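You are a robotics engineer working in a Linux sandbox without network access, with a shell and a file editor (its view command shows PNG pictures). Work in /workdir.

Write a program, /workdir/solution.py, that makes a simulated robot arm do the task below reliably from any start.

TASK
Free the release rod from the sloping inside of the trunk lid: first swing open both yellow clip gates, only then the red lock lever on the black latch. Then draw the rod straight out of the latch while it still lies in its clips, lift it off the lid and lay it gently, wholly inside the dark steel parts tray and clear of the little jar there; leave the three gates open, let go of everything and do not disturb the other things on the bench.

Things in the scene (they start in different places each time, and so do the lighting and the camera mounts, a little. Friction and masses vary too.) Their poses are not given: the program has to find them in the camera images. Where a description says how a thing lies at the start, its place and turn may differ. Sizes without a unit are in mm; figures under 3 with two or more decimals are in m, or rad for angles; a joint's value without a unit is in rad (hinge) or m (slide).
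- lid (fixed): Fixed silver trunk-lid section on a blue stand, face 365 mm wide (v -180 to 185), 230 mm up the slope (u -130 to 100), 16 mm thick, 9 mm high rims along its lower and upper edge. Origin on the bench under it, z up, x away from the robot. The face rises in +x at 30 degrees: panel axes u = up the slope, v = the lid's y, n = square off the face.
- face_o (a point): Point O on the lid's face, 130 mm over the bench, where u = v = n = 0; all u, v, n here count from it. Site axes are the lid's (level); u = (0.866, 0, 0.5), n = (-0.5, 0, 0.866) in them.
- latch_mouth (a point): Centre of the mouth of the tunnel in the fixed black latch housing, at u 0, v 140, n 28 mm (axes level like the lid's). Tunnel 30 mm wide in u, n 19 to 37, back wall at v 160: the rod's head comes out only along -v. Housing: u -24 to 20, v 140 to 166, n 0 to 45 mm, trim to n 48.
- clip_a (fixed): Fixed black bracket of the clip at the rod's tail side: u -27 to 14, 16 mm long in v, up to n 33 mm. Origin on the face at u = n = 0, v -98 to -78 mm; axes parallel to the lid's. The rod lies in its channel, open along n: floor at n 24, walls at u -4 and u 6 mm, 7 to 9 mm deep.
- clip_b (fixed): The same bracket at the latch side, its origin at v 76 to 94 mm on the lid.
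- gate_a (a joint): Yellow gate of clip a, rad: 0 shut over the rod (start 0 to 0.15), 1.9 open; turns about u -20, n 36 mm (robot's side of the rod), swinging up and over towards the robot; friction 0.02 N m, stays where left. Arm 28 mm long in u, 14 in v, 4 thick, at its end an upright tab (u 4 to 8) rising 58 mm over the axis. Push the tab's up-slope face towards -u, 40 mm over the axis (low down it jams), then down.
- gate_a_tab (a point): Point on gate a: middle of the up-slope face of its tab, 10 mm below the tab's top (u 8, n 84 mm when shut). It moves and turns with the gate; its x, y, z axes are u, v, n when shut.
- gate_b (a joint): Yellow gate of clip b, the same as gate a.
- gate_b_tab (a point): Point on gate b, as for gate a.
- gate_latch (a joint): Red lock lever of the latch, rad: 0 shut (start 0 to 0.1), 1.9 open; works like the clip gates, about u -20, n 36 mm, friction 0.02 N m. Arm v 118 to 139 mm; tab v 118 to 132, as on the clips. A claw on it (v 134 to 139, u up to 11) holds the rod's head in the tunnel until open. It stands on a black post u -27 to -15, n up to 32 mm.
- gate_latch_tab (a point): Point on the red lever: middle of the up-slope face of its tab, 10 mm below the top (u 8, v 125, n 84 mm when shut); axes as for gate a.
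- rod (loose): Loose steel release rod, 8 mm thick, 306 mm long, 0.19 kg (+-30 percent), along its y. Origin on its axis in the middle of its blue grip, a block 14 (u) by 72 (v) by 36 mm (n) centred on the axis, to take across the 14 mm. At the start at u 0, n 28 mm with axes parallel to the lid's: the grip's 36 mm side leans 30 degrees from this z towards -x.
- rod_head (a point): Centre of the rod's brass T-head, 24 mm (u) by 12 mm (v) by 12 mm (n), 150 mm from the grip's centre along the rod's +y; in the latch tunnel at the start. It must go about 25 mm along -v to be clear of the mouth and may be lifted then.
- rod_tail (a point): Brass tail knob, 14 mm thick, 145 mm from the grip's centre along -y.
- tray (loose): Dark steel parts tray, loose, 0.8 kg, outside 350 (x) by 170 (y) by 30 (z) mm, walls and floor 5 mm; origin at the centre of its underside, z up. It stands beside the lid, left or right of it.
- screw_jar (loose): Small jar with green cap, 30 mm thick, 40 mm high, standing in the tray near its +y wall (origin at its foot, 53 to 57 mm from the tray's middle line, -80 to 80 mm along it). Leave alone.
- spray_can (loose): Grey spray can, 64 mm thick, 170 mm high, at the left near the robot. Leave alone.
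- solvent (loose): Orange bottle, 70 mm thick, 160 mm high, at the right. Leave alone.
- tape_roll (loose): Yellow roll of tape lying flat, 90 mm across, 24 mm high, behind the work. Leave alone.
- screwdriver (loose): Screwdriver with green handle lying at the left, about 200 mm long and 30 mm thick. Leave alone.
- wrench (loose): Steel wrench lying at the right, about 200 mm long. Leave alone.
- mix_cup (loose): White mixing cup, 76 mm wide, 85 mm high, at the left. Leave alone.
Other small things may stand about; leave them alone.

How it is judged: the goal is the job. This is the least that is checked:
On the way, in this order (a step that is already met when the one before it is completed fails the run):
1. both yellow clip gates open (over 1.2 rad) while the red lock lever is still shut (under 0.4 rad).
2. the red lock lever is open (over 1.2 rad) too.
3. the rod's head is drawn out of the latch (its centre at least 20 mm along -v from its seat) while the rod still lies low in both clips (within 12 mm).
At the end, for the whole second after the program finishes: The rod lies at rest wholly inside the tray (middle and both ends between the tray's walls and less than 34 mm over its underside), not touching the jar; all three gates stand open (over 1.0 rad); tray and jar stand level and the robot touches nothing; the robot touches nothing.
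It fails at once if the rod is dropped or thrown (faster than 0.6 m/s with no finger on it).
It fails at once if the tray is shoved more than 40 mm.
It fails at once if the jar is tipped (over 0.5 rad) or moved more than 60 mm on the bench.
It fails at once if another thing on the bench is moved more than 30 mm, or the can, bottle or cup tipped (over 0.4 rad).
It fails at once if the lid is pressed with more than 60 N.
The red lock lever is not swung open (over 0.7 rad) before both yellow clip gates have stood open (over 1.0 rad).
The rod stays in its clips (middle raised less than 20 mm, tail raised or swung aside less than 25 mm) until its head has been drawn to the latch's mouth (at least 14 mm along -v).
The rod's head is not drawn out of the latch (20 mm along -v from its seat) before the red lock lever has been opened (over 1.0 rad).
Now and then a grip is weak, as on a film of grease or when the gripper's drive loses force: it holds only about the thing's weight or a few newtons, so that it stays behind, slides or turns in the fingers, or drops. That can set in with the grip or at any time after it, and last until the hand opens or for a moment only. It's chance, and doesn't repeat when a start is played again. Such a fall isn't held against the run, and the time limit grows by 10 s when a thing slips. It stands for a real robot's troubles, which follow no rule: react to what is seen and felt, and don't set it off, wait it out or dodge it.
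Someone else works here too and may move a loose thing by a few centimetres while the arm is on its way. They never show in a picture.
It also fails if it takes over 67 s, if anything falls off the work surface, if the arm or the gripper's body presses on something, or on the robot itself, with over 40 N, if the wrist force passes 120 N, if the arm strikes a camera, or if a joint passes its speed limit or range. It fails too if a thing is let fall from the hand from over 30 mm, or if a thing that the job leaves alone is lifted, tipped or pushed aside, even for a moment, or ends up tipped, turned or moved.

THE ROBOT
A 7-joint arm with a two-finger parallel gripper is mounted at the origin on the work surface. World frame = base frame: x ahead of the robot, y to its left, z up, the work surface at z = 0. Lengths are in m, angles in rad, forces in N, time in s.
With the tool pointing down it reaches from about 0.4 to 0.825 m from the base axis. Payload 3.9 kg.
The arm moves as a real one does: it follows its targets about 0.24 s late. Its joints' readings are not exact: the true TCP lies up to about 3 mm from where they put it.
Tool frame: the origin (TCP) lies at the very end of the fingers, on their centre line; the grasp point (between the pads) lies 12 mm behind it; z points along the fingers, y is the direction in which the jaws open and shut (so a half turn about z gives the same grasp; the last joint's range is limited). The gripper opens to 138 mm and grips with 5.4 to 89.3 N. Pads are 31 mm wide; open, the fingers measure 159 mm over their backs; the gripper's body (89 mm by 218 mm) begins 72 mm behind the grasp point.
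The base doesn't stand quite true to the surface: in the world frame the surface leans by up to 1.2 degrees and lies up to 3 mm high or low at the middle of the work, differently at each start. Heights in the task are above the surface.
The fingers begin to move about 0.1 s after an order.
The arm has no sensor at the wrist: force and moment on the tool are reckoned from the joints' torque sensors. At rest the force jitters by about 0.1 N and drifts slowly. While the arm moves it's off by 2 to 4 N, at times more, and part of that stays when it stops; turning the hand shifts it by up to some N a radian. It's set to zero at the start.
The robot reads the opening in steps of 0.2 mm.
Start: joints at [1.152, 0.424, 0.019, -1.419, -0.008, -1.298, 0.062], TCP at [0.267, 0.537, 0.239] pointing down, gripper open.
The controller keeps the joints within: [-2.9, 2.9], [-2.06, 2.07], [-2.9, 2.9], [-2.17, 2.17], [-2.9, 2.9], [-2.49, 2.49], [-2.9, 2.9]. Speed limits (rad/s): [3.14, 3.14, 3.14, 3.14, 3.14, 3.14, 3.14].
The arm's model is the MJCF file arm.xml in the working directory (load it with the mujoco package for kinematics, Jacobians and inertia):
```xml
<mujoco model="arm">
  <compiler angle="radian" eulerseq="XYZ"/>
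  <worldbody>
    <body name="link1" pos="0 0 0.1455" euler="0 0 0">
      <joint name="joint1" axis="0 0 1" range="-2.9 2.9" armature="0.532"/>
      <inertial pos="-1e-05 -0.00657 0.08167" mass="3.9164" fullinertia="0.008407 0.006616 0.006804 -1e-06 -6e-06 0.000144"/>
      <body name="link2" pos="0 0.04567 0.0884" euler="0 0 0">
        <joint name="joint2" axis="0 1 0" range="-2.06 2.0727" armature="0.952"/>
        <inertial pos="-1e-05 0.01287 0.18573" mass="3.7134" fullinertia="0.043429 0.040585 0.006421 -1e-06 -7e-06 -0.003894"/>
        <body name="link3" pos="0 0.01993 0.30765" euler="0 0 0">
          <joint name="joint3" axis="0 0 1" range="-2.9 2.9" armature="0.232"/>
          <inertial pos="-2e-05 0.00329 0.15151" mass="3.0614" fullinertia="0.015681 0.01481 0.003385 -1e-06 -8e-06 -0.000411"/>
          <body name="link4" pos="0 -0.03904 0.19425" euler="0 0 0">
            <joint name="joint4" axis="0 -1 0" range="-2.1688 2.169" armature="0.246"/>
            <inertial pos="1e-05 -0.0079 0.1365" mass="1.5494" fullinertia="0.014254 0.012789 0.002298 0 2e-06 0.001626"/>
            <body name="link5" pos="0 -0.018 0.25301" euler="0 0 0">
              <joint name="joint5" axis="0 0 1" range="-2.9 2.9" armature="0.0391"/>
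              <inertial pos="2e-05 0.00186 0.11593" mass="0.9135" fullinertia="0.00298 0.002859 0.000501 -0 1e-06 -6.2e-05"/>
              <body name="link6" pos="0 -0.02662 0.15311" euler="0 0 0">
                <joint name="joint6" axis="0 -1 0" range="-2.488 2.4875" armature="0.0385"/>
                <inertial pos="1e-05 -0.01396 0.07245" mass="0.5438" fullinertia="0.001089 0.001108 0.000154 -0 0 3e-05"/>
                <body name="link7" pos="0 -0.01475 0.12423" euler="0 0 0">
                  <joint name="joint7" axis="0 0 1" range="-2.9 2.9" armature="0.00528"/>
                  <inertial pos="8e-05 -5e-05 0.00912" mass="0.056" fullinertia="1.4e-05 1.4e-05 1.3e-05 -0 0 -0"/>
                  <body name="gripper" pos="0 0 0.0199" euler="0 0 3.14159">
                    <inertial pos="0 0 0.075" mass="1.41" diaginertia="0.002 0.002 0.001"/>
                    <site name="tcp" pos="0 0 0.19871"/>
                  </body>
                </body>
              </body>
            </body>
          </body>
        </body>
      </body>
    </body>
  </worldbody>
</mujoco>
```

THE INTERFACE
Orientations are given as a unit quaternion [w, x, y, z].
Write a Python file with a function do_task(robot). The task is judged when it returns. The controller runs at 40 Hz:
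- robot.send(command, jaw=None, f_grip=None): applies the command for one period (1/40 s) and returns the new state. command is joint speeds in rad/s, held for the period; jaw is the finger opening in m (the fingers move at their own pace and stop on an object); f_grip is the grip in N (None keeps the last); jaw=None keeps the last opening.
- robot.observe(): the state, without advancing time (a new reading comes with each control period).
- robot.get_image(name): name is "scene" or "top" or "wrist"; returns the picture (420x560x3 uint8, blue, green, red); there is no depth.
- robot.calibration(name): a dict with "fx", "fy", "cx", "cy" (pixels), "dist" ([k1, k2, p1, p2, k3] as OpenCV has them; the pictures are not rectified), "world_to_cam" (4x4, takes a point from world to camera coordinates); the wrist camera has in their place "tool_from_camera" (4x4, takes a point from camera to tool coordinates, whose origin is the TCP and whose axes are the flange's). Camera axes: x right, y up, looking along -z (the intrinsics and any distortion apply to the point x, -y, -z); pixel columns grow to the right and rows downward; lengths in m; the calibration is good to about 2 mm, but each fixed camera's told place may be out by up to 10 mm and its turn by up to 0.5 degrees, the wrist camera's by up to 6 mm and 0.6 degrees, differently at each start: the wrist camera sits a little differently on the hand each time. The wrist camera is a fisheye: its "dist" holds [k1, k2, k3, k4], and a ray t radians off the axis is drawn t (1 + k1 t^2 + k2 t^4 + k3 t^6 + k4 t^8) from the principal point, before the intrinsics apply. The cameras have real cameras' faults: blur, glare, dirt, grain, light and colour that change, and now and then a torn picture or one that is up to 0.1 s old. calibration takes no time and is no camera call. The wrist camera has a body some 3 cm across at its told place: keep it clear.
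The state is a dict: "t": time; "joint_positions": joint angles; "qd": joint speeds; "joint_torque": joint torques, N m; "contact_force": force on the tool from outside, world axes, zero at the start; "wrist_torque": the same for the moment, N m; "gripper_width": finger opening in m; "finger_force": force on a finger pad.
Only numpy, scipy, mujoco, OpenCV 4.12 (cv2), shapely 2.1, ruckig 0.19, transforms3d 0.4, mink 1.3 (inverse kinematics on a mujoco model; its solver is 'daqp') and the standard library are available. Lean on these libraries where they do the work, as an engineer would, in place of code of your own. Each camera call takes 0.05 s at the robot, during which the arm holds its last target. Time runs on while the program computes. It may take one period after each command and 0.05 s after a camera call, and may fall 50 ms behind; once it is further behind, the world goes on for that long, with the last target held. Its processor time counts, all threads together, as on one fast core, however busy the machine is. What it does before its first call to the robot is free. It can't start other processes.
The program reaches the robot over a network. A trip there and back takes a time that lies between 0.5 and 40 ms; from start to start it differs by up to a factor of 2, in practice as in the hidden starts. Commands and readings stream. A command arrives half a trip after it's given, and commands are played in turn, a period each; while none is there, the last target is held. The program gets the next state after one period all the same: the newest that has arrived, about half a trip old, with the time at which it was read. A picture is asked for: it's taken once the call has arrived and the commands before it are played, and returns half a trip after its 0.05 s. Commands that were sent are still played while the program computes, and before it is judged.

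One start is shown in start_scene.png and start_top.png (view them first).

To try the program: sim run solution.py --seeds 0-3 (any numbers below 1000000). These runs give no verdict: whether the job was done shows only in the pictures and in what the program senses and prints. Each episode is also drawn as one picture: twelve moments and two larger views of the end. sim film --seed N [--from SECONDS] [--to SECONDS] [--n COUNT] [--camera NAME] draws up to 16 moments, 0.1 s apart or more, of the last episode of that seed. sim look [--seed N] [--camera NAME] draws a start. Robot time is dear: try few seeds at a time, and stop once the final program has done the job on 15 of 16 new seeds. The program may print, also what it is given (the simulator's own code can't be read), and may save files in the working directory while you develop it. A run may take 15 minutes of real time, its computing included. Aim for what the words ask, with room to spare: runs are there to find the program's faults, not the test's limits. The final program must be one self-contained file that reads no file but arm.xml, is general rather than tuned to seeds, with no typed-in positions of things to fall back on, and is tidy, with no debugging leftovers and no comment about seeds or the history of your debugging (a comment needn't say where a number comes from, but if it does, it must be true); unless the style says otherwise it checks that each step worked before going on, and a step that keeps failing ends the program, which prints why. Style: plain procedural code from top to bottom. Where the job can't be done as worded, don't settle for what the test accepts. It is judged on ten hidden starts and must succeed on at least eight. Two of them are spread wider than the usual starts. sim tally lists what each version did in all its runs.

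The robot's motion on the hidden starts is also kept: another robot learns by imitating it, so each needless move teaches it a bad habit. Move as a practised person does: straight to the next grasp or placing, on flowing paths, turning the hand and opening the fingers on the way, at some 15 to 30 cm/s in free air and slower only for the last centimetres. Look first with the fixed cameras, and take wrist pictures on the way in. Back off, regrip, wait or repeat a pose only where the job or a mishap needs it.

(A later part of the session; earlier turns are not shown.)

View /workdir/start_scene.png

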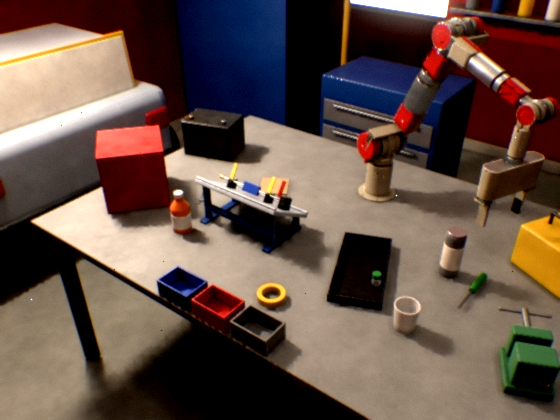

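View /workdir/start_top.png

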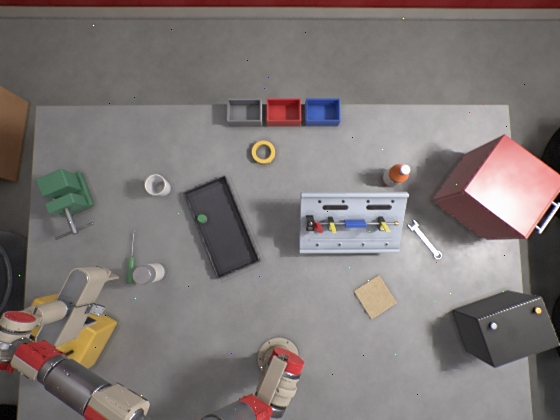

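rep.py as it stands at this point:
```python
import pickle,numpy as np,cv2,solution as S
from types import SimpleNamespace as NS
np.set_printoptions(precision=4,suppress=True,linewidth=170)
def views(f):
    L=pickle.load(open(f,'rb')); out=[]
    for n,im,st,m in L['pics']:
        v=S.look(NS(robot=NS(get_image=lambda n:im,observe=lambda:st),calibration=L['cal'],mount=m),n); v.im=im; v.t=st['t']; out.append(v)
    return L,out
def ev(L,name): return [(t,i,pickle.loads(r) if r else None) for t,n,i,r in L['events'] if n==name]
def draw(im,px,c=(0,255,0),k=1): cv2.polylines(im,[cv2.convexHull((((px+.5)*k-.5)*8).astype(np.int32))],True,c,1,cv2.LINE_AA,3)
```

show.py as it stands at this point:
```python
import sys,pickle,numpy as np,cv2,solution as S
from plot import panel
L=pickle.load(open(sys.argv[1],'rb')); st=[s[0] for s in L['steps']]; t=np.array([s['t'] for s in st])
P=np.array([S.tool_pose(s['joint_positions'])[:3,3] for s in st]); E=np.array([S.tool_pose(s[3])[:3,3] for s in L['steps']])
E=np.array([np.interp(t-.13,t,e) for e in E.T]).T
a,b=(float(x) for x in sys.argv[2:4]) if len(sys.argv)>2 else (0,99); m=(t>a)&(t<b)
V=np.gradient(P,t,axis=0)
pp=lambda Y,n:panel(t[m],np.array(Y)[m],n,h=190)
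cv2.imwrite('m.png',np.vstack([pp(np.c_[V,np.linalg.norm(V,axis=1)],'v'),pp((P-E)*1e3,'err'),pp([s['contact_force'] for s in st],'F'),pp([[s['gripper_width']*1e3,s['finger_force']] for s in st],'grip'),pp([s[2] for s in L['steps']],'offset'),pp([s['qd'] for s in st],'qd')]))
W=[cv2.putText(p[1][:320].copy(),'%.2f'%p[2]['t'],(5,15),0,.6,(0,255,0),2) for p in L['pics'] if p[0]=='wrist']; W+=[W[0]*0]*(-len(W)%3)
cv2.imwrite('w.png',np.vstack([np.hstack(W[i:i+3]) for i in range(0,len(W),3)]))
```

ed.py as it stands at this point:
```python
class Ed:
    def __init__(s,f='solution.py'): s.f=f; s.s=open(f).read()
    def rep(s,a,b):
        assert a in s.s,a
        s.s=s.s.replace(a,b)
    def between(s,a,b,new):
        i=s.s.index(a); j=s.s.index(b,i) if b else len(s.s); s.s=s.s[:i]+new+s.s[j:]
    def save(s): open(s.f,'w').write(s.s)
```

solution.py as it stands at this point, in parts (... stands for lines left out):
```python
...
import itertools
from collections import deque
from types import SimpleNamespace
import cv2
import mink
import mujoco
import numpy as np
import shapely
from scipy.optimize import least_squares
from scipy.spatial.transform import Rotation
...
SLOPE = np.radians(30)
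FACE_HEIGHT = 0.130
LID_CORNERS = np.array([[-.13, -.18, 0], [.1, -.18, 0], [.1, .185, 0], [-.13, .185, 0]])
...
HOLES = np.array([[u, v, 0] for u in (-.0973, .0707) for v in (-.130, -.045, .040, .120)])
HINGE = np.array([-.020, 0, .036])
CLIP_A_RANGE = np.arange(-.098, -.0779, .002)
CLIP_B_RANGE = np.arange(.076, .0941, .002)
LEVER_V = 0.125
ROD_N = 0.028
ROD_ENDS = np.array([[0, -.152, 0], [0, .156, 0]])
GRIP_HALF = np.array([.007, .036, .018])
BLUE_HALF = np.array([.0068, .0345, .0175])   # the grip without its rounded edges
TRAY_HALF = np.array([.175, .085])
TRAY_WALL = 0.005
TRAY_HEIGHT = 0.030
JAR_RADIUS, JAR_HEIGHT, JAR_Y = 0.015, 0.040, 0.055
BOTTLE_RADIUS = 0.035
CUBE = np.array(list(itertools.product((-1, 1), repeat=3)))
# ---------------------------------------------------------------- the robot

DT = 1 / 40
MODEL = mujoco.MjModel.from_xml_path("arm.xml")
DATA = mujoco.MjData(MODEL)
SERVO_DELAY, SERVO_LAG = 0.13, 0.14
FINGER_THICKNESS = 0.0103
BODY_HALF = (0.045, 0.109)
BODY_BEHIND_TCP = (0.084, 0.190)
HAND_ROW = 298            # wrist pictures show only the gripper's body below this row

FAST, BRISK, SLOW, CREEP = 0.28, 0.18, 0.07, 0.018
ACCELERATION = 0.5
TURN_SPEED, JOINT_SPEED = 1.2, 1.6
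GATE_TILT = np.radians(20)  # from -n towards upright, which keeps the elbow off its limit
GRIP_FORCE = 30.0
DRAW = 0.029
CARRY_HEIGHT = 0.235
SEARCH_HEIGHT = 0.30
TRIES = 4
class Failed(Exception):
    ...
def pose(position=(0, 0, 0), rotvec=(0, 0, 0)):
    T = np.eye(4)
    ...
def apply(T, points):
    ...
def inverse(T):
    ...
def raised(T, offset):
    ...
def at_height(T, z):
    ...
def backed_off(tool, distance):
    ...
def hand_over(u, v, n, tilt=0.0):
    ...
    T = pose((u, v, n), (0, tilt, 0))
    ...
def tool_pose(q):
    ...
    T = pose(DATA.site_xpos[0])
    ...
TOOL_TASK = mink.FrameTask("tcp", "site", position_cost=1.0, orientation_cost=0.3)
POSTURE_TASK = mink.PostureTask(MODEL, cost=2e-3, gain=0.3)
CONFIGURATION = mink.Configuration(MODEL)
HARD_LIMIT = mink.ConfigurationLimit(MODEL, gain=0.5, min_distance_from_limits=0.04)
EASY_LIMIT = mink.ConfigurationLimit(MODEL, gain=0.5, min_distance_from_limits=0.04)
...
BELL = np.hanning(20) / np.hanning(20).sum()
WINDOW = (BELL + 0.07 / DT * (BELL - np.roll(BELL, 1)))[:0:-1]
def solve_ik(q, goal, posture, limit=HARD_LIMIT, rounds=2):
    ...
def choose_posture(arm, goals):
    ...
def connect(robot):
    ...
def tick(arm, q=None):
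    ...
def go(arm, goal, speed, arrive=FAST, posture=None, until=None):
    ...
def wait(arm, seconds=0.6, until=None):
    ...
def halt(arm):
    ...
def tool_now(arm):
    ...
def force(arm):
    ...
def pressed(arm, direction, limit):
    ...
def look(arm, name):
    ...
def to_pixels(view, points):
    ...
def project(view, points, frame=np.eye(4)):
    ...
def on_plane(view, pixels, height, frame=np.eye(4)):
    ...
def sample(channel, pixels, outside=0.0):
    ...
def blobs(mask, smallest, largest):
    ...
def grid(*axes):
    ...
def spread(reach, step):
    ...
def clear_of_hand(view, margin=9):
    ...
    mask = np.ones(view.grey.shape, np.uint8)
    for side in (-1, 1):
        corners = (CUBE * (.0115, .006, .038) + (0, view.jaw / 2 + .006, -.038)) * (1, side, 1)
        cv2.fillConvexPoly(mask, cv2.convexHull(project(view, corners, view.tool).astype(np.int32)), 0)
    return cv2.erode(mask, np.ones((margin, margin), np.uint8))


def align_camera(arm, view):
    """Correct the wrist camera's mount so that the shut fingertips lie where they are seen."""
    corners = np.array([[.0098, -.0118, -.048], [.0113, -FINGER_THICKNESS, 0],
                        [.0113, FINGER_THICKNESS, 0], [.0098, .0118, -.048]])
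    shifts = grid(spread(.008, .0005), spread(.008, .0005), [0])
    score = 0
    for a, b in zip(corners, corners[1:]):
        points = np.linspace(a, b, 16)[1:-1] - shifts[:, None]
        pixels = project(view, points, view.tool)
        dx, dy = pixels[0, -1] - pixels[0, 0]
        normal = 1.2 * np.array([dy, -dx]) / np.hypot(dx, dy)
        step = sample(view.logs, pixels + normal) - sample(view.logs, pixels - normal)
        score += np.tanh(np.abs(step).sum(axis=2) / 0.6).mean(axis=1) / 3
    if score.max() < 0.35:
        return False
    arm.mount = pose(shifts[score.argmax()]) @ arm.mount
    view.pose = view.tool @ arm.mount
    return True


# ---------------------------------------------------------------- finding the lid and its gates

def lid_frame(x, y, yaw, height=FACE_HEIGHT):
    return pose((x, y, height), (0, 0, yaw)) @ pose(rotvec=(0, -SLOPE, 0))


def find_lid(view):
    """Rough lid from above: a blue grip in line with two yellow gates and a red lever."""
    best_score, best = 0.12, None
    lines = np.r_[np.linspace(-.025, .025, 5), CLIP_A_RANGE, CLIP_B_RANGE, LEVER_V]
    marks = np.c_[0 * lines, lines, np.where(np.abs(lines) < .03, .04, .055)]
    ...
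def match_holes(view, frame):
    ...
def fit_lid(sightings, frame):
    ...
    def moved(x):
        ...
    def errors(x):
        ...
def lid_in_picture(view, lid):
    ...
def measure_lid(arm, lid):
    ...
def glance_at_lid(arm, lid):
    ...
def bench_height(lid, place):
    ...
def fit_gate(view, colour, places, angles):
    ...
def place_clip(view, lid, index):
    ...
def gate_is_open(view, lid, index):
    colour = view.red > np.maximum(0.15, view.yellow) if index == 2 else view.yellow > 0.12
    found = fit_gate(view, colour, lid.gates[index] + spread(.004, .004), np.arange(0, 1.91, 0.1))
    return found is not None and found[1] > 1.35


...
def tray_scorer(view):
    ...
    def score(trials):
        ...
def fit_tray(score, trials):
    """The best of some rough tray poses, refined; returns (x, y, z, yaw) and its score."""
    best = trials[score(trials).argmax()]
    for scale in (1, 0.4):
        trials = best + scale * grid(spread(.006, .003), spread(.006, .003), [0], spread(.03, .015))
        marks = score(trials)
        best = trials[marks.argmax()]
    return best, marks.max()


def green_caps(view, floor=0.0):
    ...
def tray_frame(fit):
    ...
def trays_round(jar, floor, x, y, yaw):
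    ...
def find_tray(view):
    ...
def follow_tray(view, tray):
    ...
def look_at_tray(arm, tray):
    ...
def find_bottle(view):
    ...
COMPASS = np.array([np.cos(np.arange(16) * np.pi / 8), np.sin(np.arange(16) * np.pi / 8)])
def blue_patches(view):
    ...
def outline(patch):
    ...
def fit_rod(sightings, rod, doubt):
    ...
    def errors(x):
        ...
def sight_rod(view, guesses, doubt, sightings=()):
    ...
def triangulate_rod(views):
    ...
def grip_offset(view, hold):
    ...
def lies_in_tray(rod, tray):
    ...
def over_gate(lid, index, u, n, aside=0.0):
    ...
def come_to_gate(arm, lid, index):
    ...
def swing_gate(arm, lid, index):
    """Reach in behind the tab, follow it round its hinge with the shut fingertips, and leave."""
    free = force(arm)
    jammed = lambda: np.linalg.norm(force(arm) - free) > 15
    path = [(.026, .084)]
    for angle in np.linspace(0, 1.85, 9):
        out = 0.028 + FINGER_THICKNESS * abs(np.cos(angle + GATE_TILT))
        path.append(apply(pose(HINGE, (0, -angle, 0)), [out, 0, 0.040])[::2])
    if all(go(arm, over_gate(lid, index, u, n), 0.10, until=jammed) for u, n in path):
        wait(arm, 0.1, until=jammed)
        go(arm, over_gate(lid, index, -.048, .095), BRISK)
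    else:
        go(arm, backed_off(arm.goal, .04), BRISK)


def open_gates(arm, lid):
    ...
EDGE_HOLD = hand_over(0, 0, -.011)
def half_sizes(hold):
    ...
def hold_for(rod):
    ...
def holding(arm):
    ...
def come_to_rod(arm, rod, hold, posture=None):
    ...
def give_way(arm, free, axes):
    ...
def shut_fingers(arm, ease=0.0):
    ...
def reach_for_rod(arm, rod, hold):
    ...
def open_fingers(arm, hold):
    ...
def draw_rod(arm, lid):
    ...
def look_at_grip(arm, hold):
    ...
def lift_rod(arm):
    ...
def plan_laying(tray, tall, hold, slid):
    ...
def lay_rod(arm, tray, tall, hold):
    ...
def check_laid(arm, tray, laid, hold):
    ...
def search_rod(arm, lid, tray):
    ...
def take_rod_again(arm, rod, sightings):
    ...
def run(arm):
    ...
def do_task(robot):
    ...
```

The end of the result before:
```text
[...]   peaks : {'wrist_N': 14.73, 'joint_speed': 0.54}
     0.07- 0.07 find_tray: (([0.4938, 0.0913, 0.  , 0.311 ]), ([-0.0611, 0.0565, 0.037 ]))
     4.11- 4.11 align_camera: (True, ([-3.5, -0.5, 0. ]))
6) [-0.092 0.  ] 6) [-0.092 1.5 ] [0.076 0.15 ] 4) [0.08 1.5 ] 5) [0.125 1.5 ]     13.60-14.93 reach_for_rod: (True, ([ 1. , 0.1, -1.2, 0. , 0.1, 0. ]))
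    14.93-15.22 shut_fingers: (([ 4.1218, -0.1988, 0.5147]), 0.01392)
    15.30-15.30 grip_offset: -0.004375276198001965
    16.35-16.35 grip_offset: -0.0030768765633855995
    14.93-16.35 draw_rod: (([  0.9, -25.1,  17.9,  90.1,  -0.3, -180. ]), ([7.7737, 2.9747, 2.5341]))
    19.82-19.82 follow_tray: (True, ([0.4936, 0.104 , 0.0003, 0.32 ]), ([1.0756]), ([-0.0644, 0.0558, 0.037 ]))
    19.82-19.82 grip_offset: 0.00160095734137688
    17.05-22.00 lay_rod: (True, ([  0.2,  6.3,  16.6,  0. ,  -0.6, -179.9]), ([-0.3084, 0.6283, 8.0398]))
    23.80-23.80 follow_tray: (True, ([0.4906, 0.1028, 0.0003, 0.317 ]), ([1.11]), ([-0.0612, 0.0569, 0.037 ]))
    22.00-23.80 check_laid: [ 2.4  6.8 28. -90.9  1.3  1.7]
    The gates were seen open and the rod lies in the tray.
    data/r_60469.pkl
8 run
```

```bash
cd /workdir; cat > t3.py <<'E'
from rep import *
import glob
R=[]
for f in sorted(glob.glob('data/r_*.pkl')):
    L,V=views(f)
    for j in ([1,2,3,4] if '30677' in f else [1]):
        v=V[j]; m0=np.array(L['cal']['wrist']['tool_from_camera']); v.pose=v.tool@m0; arm=NS(mount=m0); ok=S.align_camera(arm,v)
        im=v.im[205:325,250:400].astype(float); im=((im/np.percentile(im,98))**.8*255).clip(0,255).astype('uint8'); im=cv2.resize(im,None,fx=3,fy=3,interpolation=cv2.INTER_CUBIC)
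        c=np.array([[.0098, -.0118, -.048], [.0113, -.0103, 0],[.0113, .0103, 0], [.0098, .0118, -.048]])
        draw(im,S.project(v,c,v.tool)-(250,205),k=3); cv2.putText(im,f[7:12]+str((arm.mount-m0)[:2,3].round(4)*1e3)+str(ok),(5,15),0,.5,(0,0,255),2); R.append(im)
R+=[R[0]*0]*(-len(R)%4)
cv2.imwrite('m.png',np.vstack([np.hstack(R[i:i+4]) for i in range(0,len(R),4)]))
E
python show.py data/r_30677.pkl; python t3.py
```

View /workdir/m.png

View /workdir/w.png

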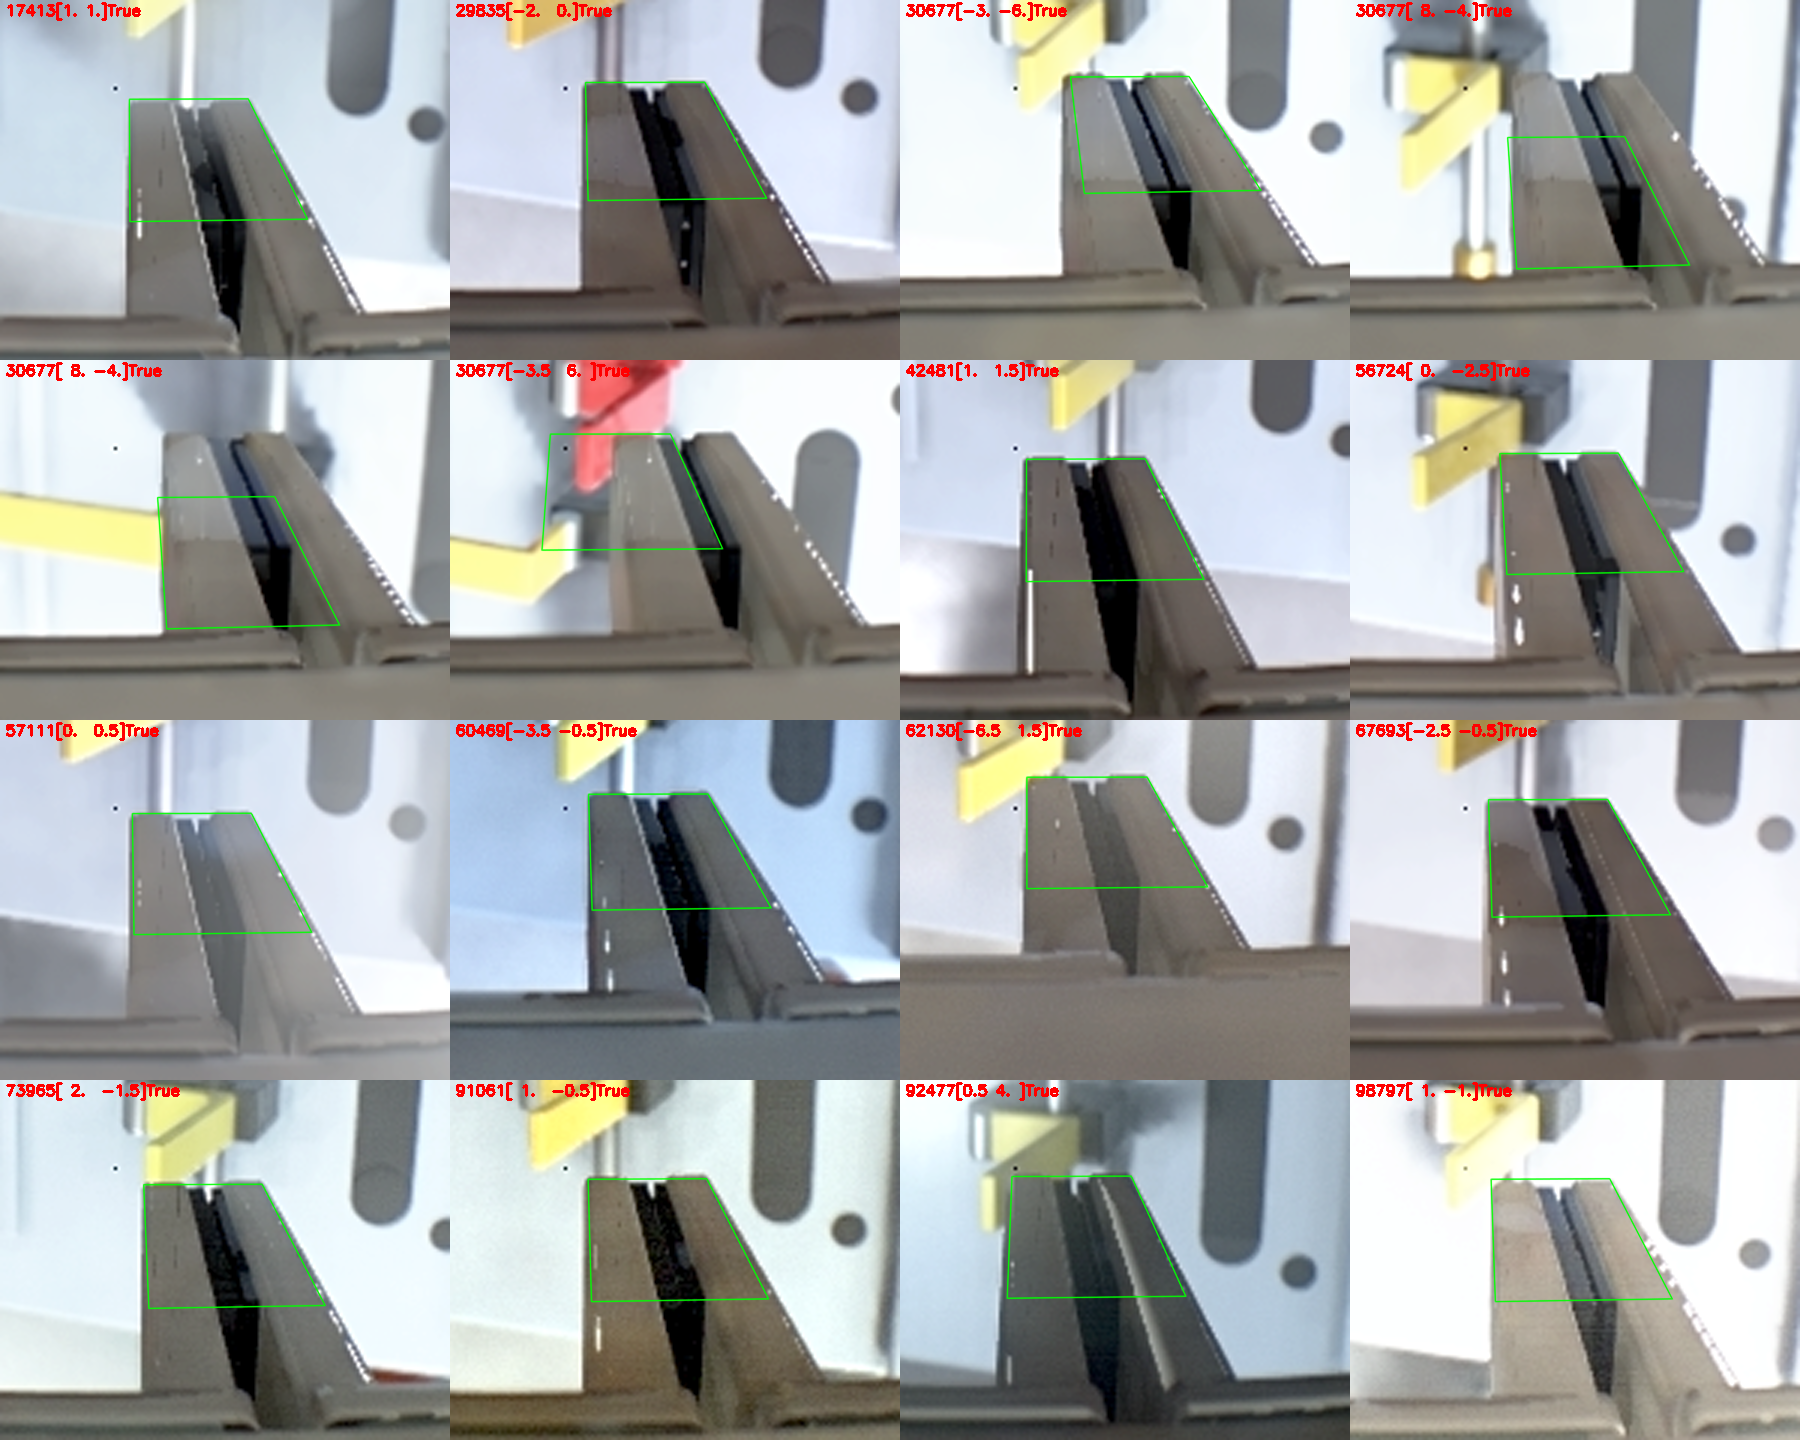

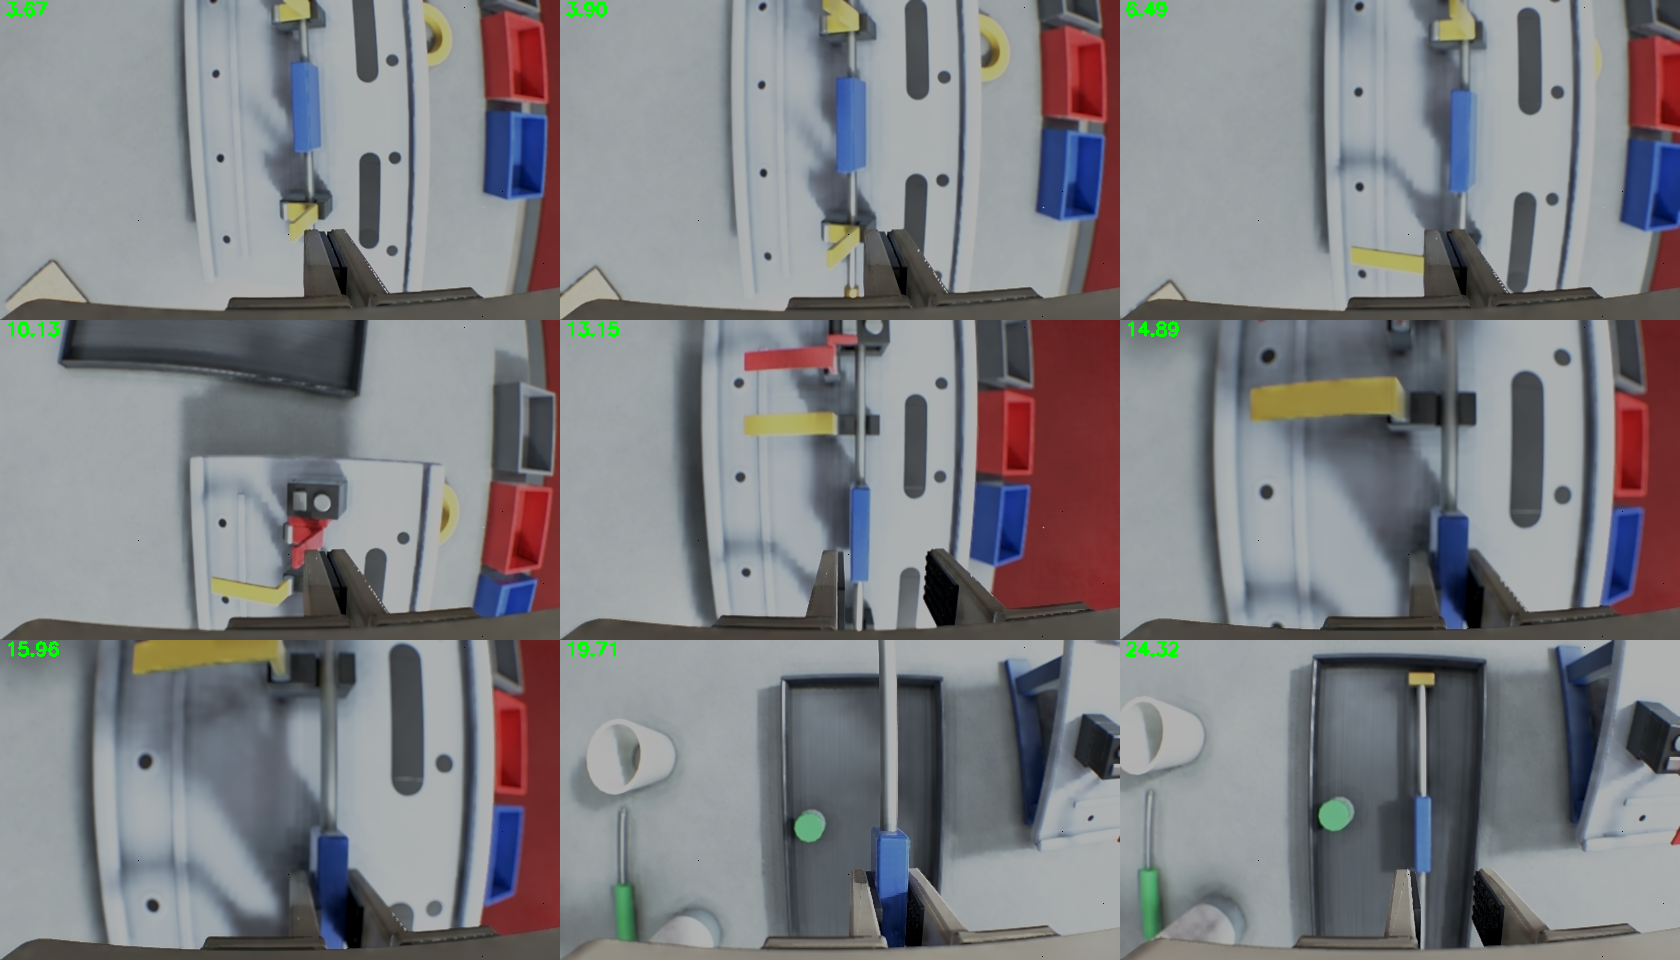

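```bash
cd /workdir; python - <<'E'
from ed import Ed
e=Ed(); rep,between=e.rep,e.between
between("def align_camera","# ---------------------------------------------------------------- finding the lid",'''def align_camera(arm, view):
    """Correct the wrist camera's mount so that the shut fingertips lie where they are seen."""
    told = np.array(arm.calibration["wrist"]["tool_from_camera"])
    best = np.zeros(3)
    for reach, step, gap in ((.009, .001, 2.5), (.0015, .00025, 1.2)):
        # Each trial is a shift along the tool's x and y and a little more or less thickness.
        trials = grid(best[0] + spread(reach, step), best[1] + spread(reach, step), spread(.0005, .0005))
        corners = FINGER_OUTLINE + trials[:, None, 2:] * np.sign(FINGER_OUTLINE * (0, 1, 0))
        corners -= trials[:, None] * (1, 1, 0)
        marks = 0
        for a, b in ((0, 1), (1, 2), (2, 3)):
            points = np.linspace(corners[:, a], corners[:, b], 14, axis=1)[:, 1:-1]
            pixels = to_pixels(view, apply(inverse(told), points))
            dx, dy = pixels[0, -1] - pixels[0, 0]
            outward = gap * np.array([dy, -dx]) / np.hypot(dx, dy)
            brighter = sample(view.grey, pixels + outward) - sample(view.grey, pixels - outward)
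            marks += np.tanh(brighter / 0.4).mean(axis=1) / 3
        best = trials[marks.argmax()]
    if marks.max() < 0.2:
        return False
    arm.mount = pose(best * (1, 1, 0)) @ told
    view.pose = view.tool @ arm.mount
    return True


''')
rep("BODY_HALF = (","""# Outline of the shut fingertips on the camera's side, measured from wrist pictures.
FINGER_OUTLINE = np.array([[.010, -.0122, -.04], [.0113, -FINGER_THICKNESS, 0],
                           [.0113, FINGER_THICKNESS, 0], [.010, .0122, -.04]])
BODY_HALF = (""")
rep("for scale in (1, 0.4):","for scale in (1, 1, 0.4):")
rep("np.linspace(0, 1.85, 9)","np.linspace(0, 1.95, 9)")
rep("found[1] > 1.35","found[1] > 1.28")
e.save()
E
cat > t3.py <<'E'
from rep import *
import glob
R=[]
for f in sorted(glob.glob('data/r_*.pkl')):
    L,V=views(f); out=[]
    for v in V[1:]:
        if v.jaw>.002: break
        m0=np.array(L['cal']['wrist']['tool_from_camera']); arm=NS(mount=m0,calibration=L['cal']); ok=S.align_camera(arm,v); out.append((ok,*((arm.mount-m0)[:2,3]*1e3).round(2).tolist()))
        if v is V[1]:
            im=v.im[205:325,250:400].astype(float); im=((im/np.percentile(im,98))**.8*255).clip(0,255).astype('uint8'); im=cv2.resize(im,None,fx=3,fy=3,interpolation=cv2.INTER_CUBIC)
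            draw(im,S.project(v,S.FINGER_OUTLINE,v.tool)-(250,205),k=3); R.append(im)
    print(f,out)
R+=[R[0]*0]*(-len(R)%4)
cv2.imwrite('m.png',np.vstack([np.hstack(R[i:i+4]) for i in range(0,len(R),4)]))
L,V=views('data/r_30677.pkl'); v=V[1]; v.pose=v.tool@L['cal']['wrist']['tool_from_camera']; S.align_camera(NS(calibration=L['cal']),v); lid=S.find_lid(V[0]); h,s=S.match_holes(v,lid.frame); print(h, S.project(v,h,S.fit_lid([(v,h,s)],lid.frame))-s, lid.frame, S.lid_in_picture(v,lid) is None, v.lid)
E
python t3.py
```

View /workdir/m.png

```text
data/r_17413.pkl [(True, 1.5, 0.75), (True, 3.25, 0.25), (True, 2.75, 0.5)]
data/r_29835.pkl [(True, -1.5, -0.25), (True, -1.5, -0.25), (True, -5.25, 2.0)]
data/r_30677.pkl [(True, -3.25, -4.75), (True, 8.25, -3.75), (True, 9.75, -4.0), (True, -3.25, 5.0)]
data/r_42481.pkl [(True, 1.25, 1.5), (True, 2.0, 1.25), (True, 2.25, 1.25)]
data/r_56724.pkl [(True, 0.5, -2.75), (True, 0.75, -2.5), (True, 1.5, -3.0)]
data/r_57111.pkl [(True, 0.25, 0.5), (True, 1.25, 0.25), (True, 1.5, 0.25)]
data/r_60469.pkl [(True, -3.5, -0.75), (True, -3.0, -0.5), (True, -3.25, -0.75)]
data/r_62130.pkl [(True, -6.25, 1.5), (True, -6.5, 1.75), (True, -5.5, 1.25)]
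data/r_67693.pkl [(True, -2.0, -0.75), (True, -1.75, -0.75), (True, -0.5, -1.5)]
data/r_73965.pkl [(True, 2.0, -1.5), (True, 2.5, -1.25), (True, 0.25, -0.25)]
data/r_91061.pkl [(True, 1.0, -0.5), (True, 1.75, -0.5), (True, 1.0, -1.0)]
data/r_92477.pkl [(True, 0.5, 4.0), (True, 1.0, 4.0), (True, 1.75, 3.75)]
data/r_98797.pkl [(True, 2.0, -1.75), (True, 2.0, -1.25), (True, 1.25, -0.25)]
[[ 0.0707 -0.13    0.    ]
 [ 0.0707 -0.045   0.    ]
 [ 0.0707  0.04    0.    ]] [[-0.0082 -0.0775]
 [-0.0005  0.079 ]
 [ 0.0023 -0.0126]] [[ 0.866   0.     -0.5     0.5836]
 [ 0.      1.      0.     -0.1079]
 [ 0.5     0.      0.866   0.13  ]
 [ 0.      0.      0.      1.    ]] True [[ 0.866   0.     -0.5     0.5836]
 [ 0.      1.      0.     -0.1079]
 [ 0.5     0.      0.866   0.13  ]
 [ 0.      0.      0.      1.    ]]
```

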